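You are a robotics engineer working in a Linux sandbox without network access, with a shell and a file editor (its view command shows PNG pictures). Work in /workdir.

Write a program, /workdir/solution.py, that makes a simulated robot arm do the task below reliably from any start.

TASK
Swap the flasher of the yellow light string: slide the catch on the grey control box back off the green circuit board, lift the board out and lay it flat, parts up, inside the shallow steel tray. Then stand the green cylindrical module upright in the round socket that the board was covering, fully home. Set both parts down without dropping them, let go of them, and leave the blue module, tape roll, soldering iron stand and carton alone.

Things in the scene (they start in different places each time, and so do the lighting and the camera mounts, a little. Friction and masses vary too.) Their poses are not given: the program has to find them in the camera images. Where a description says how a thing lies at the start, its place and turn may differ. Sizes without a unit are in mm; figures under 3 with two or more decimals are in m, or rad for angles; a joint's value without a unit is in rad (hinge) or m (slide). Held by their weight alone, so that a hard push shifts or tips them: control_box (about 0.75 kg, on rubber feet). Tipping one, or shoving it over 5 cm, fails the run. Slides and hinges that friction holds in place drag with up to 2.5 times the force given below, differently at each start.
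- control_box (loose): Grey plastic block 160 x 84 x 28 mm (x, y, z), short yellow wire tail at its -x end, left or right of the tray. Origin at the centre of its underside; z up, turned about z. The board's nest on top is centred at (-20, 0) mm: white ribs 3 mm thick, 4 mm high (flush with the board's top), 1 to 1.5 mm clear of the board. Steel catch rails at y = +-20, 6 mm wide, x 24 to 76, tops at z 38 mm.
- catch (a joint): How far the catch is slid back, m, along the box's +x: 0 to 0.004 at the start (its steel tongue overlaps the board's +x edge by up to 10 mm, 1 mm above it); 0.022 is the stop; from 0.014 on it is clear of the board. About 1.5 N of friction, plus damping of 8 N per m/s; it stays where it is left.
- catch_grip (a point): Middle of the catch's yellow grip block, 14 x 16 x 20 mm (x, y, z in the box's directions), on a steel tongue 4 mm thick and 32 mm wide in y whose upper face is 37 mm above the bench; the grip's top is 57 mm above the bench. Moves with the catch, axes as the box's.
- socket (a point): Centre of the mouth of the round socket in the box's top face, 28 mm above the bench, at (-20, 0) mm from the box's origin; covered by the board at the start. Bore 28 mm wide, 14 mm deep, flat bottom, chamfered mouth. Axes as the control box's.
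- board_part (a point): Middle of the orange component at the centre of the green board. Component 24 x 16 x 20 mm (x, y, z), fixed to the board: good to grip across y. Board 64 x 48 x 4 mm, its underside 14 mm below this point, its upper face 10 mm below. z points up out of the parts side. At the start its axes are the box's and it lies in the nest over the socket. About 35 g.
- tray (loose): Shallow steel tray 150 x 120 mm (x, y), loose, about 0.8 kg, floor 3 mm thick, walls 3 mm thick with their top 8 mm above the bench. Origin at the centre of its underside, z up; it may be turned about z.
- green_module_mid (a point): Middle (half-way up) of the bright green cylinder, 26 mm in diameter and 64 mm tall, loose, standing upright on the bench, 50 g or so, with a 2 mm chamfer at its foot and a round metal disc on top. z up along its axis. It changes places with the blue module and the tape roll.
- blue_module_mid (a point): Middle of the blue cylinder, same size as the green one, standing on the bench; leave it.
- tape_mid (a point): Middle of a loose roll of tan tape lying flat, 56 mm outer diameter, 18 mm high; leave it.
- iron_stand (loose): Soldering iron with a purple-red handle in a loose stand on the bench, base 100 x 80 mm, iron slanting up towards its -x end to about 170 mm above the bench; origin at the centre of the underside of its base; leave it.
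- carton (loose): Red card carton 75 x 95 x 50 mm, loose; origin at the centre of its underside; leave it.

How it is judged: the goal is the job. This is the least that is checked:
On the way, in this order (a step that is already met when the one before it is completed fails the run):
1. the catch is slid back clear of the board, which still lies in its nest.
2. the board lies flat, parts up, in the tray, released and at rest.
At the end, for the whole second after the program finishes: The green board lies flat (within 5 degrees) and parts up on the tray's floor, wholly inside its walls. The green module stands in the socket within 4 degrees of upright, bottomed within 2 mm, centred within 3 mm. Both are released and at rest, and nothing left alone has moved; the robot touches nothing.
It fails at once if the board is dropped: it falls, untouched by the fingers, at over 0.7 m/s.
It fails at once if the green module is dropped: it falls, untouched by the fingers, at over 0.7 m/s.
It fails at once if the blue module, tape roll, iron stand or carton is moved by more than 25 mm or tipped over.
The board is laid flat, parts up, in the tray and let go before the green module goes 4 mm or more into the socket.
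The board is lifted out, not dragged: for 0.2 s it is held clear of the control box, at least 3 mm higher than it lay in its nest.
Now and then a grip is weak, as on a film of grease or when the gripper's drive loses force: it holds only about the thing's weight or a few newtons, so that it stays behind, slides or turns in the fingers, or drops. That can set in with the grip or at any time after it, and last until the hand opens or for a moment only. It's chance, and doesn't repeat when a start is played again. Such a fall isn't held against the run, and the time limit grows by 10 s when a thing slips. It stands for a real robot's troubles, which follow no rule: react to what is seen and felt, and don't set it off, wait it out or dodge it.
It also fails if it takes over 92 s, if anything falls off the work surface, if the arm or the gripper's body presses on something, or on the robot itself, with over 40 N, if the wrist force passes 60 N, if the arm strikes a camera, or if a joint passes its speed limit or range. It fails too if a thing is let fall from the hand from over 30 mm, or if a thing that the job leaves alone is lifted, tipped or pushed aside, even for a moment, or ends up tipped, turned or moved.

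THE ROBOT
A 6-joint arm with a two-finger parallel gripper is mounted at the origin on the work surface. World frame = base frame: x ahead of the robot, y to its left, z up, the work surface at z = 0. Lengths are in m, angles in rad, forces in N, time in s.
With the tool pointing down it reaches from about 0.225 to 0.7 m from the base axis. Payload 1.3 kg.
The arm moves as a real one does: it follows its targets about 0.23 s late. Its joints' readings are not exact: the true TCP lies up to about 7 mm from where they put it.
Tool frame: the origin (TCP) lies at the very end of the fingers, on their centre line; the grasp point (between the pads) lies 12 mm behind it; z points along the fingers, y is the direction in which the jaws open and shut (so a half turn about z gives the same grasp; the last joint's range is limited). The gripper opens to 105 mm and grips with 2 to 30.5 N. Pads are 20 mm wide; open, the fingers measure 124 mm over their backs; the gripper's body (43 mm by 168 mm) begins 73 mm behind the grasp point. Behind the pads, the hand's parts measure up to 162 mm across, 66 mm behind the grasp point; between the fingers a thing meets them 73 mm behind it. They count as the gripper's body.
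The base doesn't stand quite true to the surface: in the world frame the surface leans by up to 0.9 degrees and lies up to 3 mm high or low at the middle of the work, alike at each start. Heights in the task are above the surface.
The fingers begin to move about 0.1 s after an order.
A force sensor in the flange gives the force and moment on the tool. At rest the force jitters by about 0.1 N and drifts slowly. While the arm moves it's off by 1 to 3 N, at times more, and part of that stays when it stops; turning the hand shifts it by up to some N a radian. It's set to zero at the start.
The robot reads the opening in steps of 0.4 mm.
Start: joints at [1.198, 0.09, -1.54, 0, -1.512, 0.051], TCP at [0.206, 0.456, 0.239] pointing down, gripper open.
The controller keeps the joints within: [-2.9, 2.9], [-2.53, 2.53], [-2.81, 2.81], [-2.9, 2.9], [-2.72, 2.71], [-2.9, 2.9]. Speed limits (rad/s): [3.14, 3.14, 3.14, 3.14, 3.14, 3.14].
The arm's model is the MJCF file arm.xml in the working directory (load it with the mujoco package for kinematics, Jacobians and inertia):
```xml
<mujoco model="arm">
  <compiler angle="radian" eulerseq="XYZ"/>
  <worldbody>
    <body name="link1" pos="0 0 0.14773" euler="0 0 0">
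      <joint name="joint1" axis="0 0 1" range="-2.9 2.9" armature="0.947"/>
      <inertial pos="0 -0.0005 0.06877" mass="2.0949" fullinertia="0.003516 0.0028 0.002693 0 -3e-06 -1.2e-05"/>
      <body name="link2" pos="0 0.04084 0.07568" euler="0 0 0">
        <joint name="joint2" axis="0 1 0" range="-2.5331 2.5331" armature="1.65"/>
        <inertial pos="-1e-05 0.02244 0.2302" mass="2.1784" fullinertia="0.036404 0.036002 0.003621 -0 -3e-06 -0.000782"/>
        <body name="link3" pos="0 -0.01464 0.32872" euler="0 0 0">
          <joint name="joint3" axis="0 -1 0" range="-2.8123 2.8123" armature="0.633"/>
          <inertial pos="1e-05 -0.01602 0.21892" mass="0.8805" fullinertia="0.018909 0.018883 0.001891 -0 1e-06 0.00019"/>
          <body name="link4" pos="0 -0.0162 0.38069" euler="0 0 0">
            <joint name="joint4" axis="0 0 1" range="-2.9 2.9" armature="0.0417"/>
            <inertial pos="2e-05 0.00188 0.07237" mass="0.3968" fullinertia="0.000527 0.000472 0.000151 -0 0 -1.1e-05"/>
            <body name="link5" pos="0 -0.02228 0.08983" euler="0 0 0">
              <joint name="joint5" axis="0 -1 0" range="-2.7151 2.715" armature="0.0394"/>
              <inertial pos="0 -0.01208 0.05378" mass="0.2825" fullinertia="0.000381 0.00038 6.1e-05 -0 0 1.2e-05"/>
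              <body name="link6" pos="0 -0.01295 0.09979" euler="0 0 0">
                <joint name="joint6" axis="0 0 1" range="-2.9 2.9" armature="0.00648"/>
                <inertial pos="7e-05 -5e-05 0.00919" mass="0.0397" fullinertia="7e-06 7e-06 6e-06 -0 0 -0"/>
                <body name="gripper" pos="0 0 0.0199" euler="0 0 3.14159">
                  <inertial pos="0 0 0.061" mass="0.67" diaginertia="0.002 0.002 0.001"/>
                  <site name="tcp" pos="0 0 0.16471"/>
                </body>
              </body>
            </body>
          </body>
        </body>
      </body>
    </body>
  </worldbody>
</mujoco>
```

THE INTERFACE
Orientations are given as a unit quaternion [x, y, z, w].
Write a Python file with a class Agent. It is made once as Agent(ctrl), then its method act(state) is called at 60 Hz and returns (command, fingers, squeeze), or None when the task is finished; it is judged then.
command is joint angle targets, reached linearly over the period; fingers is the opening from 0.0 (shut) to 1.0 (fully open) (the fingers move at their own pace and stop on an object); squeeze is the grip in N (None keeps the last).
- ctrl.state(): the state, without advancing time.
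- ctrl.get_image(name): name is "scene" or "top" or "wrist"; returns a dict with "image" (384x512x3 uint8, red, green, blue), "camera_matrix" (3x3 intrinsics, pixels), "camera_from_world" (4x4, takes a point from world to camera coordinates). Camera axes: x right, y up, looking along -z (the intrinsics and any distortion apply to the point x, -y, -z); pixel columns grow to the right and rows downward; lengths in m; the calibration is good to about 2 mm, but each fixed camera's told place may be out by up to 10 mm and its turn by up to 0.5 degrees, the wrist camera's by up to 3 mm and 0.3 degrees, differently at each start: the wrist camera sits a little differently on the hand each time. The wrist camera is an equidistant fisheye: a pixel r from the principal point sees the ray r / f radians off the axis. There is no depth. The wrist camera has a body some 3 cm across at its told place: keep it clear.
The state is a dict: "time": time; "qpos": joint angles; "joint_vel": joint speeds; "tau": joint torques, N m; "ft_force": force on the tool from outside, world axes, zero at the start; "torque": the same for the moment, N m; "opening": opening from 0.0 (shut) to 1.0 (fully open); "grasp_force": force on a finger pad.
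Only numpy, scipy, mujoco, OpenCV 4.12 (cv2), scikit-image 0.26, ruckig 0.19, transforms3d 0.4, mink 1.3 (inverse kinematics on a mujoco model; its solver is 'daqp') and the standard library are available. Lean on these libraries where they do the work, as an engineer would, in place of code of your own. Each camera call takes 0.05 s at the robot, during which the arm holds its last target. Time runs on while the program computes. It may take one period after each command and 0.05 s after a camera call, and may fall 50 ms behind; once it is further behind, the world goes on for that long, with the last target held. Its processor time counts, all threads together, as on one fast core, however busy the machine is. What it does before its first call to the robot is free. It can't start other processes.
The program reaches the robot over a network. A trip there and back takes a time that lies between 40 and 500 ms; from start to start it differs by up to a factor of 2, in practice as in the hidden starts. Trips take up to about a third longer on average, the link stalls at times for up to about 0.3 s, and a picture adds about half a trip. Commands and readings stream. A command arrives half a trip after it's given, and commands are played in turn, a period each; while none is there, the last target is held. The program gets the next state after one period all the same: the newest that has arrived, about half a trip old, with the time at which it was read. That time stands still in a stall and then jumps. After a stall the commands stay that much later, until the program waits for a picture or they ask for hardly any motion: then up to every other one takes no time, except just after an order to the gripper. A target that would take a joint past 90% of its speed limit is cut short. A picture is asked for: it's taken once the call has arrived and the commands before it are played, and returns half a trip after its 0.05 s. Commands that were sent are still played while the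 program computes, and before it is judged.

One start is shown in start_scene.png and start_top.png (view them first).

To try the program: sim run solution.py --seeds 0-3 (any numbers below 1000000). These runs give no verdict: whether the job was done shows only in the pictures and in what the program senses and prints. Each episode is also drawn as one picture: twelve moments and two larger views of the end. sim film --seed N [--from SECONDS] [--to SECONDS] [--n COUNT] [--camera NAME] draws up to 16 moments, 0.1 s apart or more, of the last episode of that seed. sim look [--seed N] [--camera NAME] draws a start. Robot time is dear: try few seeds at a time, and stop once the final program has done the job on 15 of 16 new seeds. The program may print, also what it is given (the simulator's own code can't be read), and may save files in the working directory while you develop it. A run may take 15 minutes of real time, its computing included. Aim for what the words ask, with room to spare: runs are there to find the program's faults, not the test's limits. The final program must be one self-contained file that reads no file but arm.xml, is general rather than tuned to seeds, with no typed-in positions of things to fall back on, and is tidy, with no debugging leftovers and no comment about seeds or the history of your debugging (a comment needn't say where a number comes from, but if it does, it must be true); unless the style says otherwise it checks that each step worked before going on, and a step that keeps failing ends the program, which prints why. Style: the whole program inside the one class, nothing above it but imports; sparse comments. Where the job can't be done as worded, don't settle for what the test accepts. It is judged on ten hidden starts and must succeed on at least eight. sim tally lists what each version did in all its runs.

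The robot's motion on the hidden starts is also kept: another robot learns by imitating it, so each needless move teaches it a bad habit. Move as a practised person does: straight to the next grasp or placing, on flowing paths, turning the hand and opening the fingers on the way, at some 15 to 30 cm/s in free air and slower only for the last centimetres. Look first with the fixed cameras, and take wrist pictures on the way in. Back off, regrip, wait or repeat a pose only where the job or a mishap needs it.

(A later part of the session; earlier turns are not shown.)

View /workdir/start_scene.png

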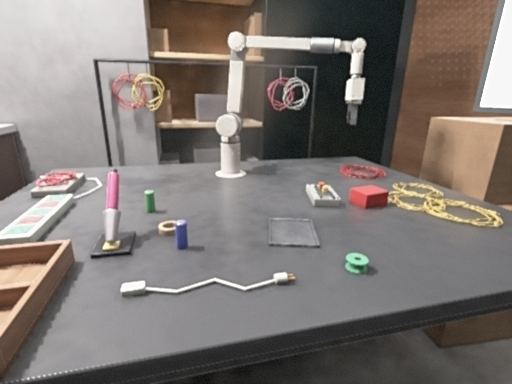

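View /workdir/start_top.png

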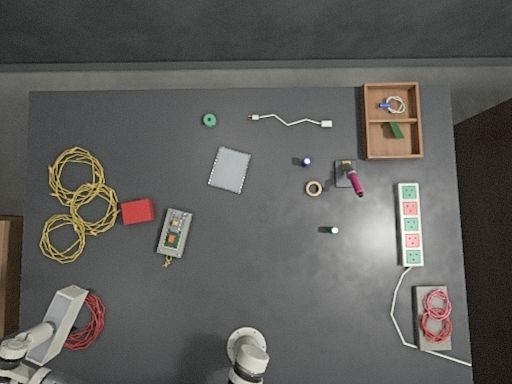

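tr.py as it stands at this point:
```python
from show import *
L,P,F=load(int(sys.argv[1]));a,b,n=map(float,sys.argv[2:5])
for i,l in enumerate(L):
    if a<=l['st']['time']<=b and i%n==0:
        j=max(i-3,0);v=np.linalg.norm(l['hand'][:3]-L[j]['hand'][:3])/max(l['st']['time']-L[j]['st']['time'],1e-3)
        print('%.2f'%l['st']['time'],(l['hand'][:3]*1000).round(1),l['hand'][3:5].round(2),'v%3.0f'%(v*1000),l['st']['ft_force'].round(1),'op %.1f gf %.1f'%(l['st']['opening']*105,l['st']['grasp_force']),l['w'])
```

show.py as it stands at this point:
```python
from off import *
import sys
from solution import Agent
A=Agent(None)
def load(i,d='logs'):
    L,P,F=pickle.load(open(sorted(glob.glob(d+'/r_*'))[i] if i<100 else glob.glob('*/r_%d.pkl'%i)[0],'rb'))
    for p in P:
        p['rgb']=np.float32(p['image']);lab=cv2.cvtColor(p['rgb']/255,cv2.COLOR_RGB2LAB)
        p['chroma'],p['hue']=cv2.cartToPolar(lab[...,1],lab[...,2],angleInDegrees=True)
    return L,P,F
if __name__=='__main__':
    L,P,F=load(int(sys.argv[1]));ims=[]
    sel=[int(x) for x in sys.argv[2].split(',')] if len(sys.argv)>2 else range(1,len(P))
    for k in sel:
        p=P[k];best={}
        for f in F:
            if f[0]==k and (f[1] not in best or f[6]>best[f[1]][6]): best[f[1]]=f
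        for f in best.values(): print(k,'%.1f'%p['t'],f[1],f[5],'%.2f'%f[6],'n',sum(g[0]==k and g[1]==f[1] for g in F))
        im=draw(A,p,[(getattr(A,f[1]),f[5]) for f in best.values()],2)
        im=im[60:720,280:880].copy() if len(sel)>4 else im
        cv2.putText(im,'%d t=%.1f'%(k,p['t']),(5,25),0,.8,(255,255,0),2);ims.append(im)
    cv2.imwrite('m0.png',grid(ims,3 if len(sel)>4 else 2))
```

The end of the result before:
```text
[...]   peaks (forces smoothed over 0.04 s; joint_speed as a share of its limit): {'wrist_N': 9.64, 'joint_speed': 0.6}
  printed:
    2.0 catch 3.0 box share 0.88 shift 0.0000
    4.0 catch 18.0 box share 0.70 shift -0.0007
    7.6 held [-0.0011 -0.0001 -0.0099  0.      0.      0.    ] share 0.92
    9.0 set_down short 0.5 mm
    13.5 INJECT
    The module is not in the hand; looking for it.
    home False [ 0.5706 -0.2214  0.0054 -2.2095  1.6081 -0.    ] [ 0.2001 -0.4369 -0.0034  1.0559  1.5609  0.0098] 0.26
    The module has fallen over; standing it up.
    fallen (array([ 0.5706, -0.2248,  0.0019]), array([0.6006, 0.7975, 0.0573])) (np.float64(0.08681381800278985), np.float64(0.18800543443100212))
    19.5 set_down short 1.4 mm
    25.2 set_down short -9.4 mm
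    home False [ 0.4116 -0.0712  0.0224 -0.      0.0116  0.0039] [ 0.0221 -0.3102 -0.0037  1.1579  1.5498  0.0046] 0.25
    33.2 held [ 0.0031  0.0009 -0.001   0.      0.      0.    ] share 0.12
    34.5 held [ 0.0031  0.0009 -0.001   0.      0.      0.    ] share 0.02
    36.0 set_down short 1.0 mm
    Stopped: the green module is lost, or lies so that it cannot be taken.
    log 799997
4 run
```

```bash
cd /workdir; python tr.py 799871 8 9.6 4|cut -c1-110;python tr.py 803296 7.6 9.1 4|cut -c1-110; python tr.py 803296 31.3 32.6 3|cut -c1-110; python show.py 799997 6,7,8,9,10,11; cp m0.png a.png; python show.py 803296 1,2,3,4,10,11
```

View /workdir/a.png

View /workdir/m0.png

```text
8.04 [547.    9.8  29.4] [-0.28 -0.  ] v 95 [-0.1  1.8  0.2] op 15.9 gf 14.0 move_board/lay_board/set_down/set
8.11 [546.2   9.6  23.2] [-0.28 -0.  ] v 91 [ 0.1  1.4 -0.2] op 15.9 gf 14.0 move_board/lay_board/set_down/set
8.18 [545.4   9.5  18.6] [-0.28 -0.  ] v 68 [ 0.5  1.5 -0.6] op 15.9 gf 14.0 move_board/lay_board/set_down/set
8.24 [545.1   9.5  15.6] [-0.28 -0.  ] v 41 [ 0.3  2.  -0.4] op 15.9 gf 14.0 move_board/lay_board/set_down/set
8.31 [545.    9.4  13.9] [-0.28 -0.  ] v 24 [-0.   1.1  0.4] op 15.9 gf 14.0 move_board/lay_board/set_down/set
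8.38 [545.1   9.4  12.8] [-0.28 -0.  ] v 17 [ 0.   1.1 -0.1] op 15.9 gf 14.0 move_board/lay_board/set_down/set
8.44 [545.1   9.4  11.8] [-0.28 -0.  ] v 14 [0.  1.5 0.2] op 15.9 gf 14.0 move_board/lay_board/set_down/set_do
8.51 [545.1   9.4  11.1] [-0.28 -0.  ] v 11 [0.7 1.8 0.2] op 15.9 gf 14.0 move_board/lay_board/set_down/set_do
8.57 [545.1   9.4  10.4] [-0.28 -0.  ] v 10 [-0.   1.4  0.4] op 15.9 gf 14.0 move_board/lay_board/set_down/set
8.64 [545.    9.4   9.7] [-0.28 -0.  ] v 11 [0.5 1.7 0.6] op 15.9 gf 14.0 move_board/lay_board/set_down/set_do
8.71 [545.    9.3   9.1] [-0.28 -0.  ] v  9 [-0.2  1.6  1.7] op 15.9 gf 14.0 move_board/lay_board/set_down/set
8.78 [545.2   9.3   8.7] [-0.28 -0.  ] v  6 [-0.4  1.6  1.8] op 15.9 gf 14.0 move_board/lay_board/set_down/set
8.84 [545.4   9.3   8.2] [-0.28 -0.  ] v  8 [-0.6  1.4  2.2] op 15.9 gf 14.0 move_board/lay_board/set_down/set
8.91 [545.3   9.3   7.5] [-0.28 -0.  ] v 11 [-0.2  1.5  2. ] op 15.9 gf 14.0 move_board/lay_board/set_down/set
8.97 [545.3   9.3   6.8] [-0.28 -0.  ] v 11 [0.1 2.1 2.2] op 15.9 gf 14.0 move_board/lay_board/set_down/set_do
9.04 [545.2   9.3   6.1] [-0.28 -0.  ] v 11 [0.2 2.  2.6] op 15.9 gf 14.0 move_board/lay_board/set_down/set_do
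9.11 [545.1   9.3   5.4] [-0.28 -0.  ] v 11 [0.3 1.9 2.4] op 15.9 gf 14.0 move_board/lay_board/set_down/set_do
9.18 [545.    9.3   4.7] [-0.28 -0.  ] v 11 [0.4 1.6 2.4] op 15.9 gf 14.0 move_board/lay_board/set_down/set_do
9.24 [544.9   9.3   4. ] [-0.28 -0.  ] v 10 [0.4 1.4 2.3] op 15.9 gf 14.0 move_board/lay_board/set_down/set_do
9.31 [544.8   9.3   3.3] [-0.28 -0.  ] v 10 [0.8 1.8 2.4] op 15.9 gf 14.0 move_board/lay_board/set_down/set_do
9.38 [544.7   9.3   2.8] [-0.28 -0.  ] v  8 [0.1 1.7 2.2] op 15.9 gf 14.0 move_board/lay_board/release
9.44 [544.7   9.3   2.5] [-0.28 -0.  ] v  5 [0.3 1.4 2.1] op 15.9 gf 14.0 move_board/lay_board/release
9.51 [544.7   9.3   2.3] [-0.28  0.  ] v  3 [0.5 0.6 1.1] op 16.3 gf 0.0 move_board/lay_board/release
9.57 [544.1   9.2   1.6] [-0.28  0.  ] v 13 [0.3 1.2 0.5] op 25.1 gf 0.0 move_board/lay_board/rise/wait/tick
7.65 [479.7   0.2  26.8] [-0.03  0.  ] v 90 [ 0.3 -1.9  0.7] op 15.9 gf 14.0 move_board/lay_board/set_down/set
7.72 [479.5   0.1  21.8] [-0.03  0.  ] v 72 [ 0.6 -1.9  0.1] op 15.9 gf 14.0 move_board/lay_board/set_down/set
7.78 [479.4  -0.   18.4] [-0.03  0.  ] v 48 [ 0.6 -1.9  0.3] op 15.9 gf 14.0 move_board/lay_board/set_down/set
7.85 [479.6  -0.1  16.4] [-0.03  0.  ] v 29 [ 1.3 -2.3  1. ] op 15.9 gf 14.0 move_board/lay_board/set_down/set
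7.92 [479.8  -0.1  15.1] [-0.03  0.  ] v 18 [ 1.4 -1.9  0.9] op 15.9 gf 14.0 move_board/lay_board/set_down/set
7.98 [480.   -0.1  14.2] [-0.03 -0.  ] v 14 [ 0.4 -1.3  0.2] op 15.9 gf 14.0 move_board/lay_board/set_down/set
8.05 [480.   -0.1  13.4] [-0.03 -0.  ] v 12 [ 0.2 -1.4  0.5] op 15.9 gf 14.0 move_board/lay_board/set_down/set
8.12 [480.   -0.1  12.6] [-0.03 -0.  ] v 11 [ 0.8 -1.4  0.5] op 15.9 gf 14.0 move_board/lay_board/set_down/set
8.18 [480.   -0.2  11.9] [-0.03 -0.  ] v 11 [ 0.8 -1.6  0.9] op 15.9 gf 14.0 move_board/lay_board/set_down/set
8.25 [480.   -0.2  11.2] [-0.03 -0.  ] v 10 [ 0.6 -1.7  0.8] op 15.9 gf 14.0 move_board/lay_board/set_down/set
8.32 [480.   -0.2  10.6] [-0.03 -0.  ] v 10 [ 0.7 -1.5  0.5] op 15.9 gf 14.0 move_board/lay_board/set_down/set
8.38 [479.9  -0.2   9.9] [-0.03 -0.  ] v 10 [ 0.6 -1.6  0.5] op 15.9 gf 14.0 move_board/lay_board/set_down/set
8.45 [479.9  -0.2   9.3] [-0.03 -0.  ] v  9 [ 0.6 -1.9  0.8] op 15.9 gf 14.0 move_board/lay_board/set_down/set
8.52 [479.9  -0.2   8.7] [-0.03 -0.  ] v  9 [ 1.  -1.7  0.7] op 15.9 gf 14.0 move_board/lay_board/set_down/set
8.58 [479.9  -0.2   8.1] [-0.03 -0.  ] v  9 [ 0.6 -1.4  0.7] op 15.9 gf 14.0 move_board/lay_board/set_down/set
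8.65 [479.9  -0.2   7.5] [-0.03 -0.  ] v  9 [ 0.6 -1.4  0.7] op 15.9 gf 14.0 move_board/lay_board/set_down/set
8.72 [479.9  -0.2   6.9] [-0.03 -0.  ] v  9 [ 0.9 -1.3  0.5] op 15.9 gf 14.0 move_board/lay_board/set_down/set
8.78 [479.9  -0.2   6.2] [-0.03 -0.  ] v  9 [ 0.6 -1.8  0.6] op 15.9 gf 14.0 move_board/lay_board/set_down/set
8.85 [479.9  -0.2   5.6] [-0.03 -0.  ] v  9 [ 0.8 -1.5  0.6] op 15.9 gf 14.0 move_board/lay_board/set_down/set
8.92 [479.9  -0.2   5.1] [-0.03  0.  ] v  8 [ 0.9 -1.8  0.5] op 15.9 gf 14.0 move_board/lay_board/release
8.98 [480.   -0.2   4.9] [-0.03 -0.  ] v  2 [ 0.3 -1.6  3. ] op 15.9 gf 14.0 move_board/lay_board/release
9.05 [480.1  -0.2   4.9] [-0.03 -0.  ] v  2 [ 0.3 -1.4  3.3] op 15.9 gf 14.0 move_board/lay_board/release
31.33 [467.9 177.2 103.5] [ 0.65 -0.  ] v 68 [ 0.1 -0.8  0.5] op 25.5 gf 13.9 move_module/seat_module/wait/tic
31.38 [468.7 179.7 101.1] [ 0.65 -0.  ] v 72 [ 0.6 -1.   0.2] op 25.5 gf 13.9 move_module/seat_module/wait/tic
31.56 [471.3 185.4  89.2] [ 0.65 -0.  ] v 77 [ 0.6 -0.3  0.5] op 25.5 gf 13.9 move_module/seat_module/find_hel
31.61 [471.7 186.1  86.4] [ 0.65 -0.  ] v 58 [ 1.  -0.3 -0.4] op 25.5 gf 13.9 move_module/seat_module/set_down
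31.66 [471.6 186.4  83.9] [ 0.65 -0.  ] v 49 [ 0.1 -0.2 -0. ] op 25.5 gf 13.9 move_module/seat_module/set_down
31.71 [471.4 186.5  81.8] [ 0.65 -0.  ] v 42 [ 0.5 -0.6  0.4] op 25.5 gf 13.9 move_module/seat_module/set_down
31.76 [471.1 186.5  80. ] [ 0.65 -0.  ] v 36 [ 0.3 -0.2  0.8] op 25.5 gf 13.9 move_module/seat_module/set_down
31.81 [470.9 186.5  78.6] [ 0.65 -0.  ] v 30 [0.6 0.1 0.5] op 25.5 gf 13.9 move_module/seat_module/set_down/se
31.86 [470.8 186.4  77.3] [ 0.65 -0.  ] v 25 [ 0.9 -0.   0.6] op 25.5 gf 13.9 move_module/seat_module/set_down
31.91 [470.7 186.4  76.2] [ 0.65 -0.  ] v 24 [ 0.7 -0.6  0.4] op 25.5 gf 13.9 move_module/seat_module/set_down
31.96 [470.6 186.4  74.9] [ 0.65 -0.  ] v 25 [ 0.5 -0.3  0.4] op 25.5 gf 13.9 move_module/seat_module/set_down
32.01 [470.5 186.3  73.5] [ 0.65 -0.  ] v 27 [ 0.4 -0.6  0.3] op 25.5 gf 13.9 move_module/seat_module/set_down
32.06 [470.4 186.3  72.1] [ 0.65 -0.  ] v 29 [0.6 0.2 0.2] op 25.5 gf 13.9 move_module/seat_module/set_down/se
32.11 [470.3 186.2  70.6] [ 0.65 -0.  ] v 30 [0.6 0.2 0.8] op 25.5 gf 13.9 move_module/seat_module/set_down/se
32.16 [470.2 186.2  69.1] [ 0.65 -0.  ] v 30 [ 1.1 -0.1  0.5] op 25.5 gf 13.9 move_module/seat_module/set_down
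32.21 [470.2 186.2  67.6] [ 0.65 -0.  ] v 30 [ 0.7 -0.8  0.5] op 25.5 gf 13.9 move_module/seat_module/set_down
32.26 [470.2 186.2  66.1] [ 0.65 -0.  ] v 30 [ 0.3 -1.   0.5] op 25.5 gf 13.9 move_module/seat_module/set_down
32.31 [470.1 186.1  64.5] [ 0.65 -0.  ] v 30 [ 0.1 -0.5  1.8] op 25.5 gf 13.9 move_module/seat_module/set_down
32.36 [470.9 186.4  64.4] [ 0.65 -0.  ] v 16 [-1.7 -1.7  9.4] op 25.5 gf 13.9 move_module/seat_module/rise/wai
32.41 [471.7 186.7  64.4] [ 0.65 -0.  ] v 17 [-1.5 -1.5 11.7] op 25.5 gf 13.9 move_module/seat_module/rise/wai
32.46 [472.4 187.   64.4] [ 0.65 -0.01] v 16 [-2.1 -1.4 14. ] op 25.5 gf 14.0 move_module/seat_module/rise/wai
32.51 [472.4 187.   64.4] [ 0.65 -0.01] v  0 [-1.9 -1.5 14.7] op 25.5 gf 14.0 move_module/seat_module/rise/wai
32.56 [472.4 187.   64.4] [ 0.65 -0.01] v  1 [-1.9 -1.1 13.7] op 25.5 gf 13.9 move_module/seat_module/rise/wai
6 14.5 module_edges [ 0.5706 -0.2214  0.0054 -2.2095  1.6081 -0.    ] 0.96 n 7
7 16.6 module_edges [ 0.5706 -0.2248  0.0019 -2.2163  1.6282  0.    ] 0.96 n 1
8 27.0 module_edges [ 0.412  -0.0702  0.0223 -0.      0.0082  0.0073] 0.56 n 10
9 28.2 module_edges [ 0.4116 -0.0712  0.0224 -0.      0.0116  0.0039] 0.61 n 10
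10 32.4 module_edges [ 0.435   0.189   0.1182  0.6633  0.0272 -0.0012] 0.57 n 21
10 32.4 box_edges [ 0.4557  0.2512 -0.0029 -0.1265 -0.      0.0001] 1.00 n 1
11 33.7 module_edges [ 0.4365  0.2538  0.0909  0.664  -0.0094 -0.0004] 0.41 n 21
11 33.7 box_edges [ 0.4565  0.2511 -0.0022 -0.1263 -0.0003 -0.0006] 0.86 n 1
1 2.1 box_edges [ 0.4894  0.1787 -0.0064 -0.0285  0.0003 -0.0001] 0.57 n 1
2 4.1 box_edges [ 0.4891  0.1829 -0.0064 -0.0296 -0.     -0.    ] 0.59 n 1
3 6.8 board_edges [ 0.4789  0.0594  0.0691 -0.0294 -0.0135  0.0001] 0.87 n 1
3 6.8 tray_edges [ 0.4814 -0.0011  0.0006  2.3952 -0.0004  0.    ] 0.57 n 1
4 9.7 board_edges [ 0.481  -0.001   0.0005 -0.0375  0.0198  0.0113] 0.81 n 1
10 31.4 module_edges [0.4698 0.1813 0.089  0.6523 0.0176 0.0009] 0.87 n 1
10 31.4 box_edges [ 0.4905  0.1842 -0.004  -0.0351  0.0006  0.0001] 0.61 n 1
11 32.9 module_edges [0.4681 0.1839 0.0681 0.6526 0.0252 0.0035] 0.92 n 1
11 32.9 box_edges [ 0.4907  0.1789 -0.0016 -0.0297  0.0009  0.0002] 0.81 n 1
```

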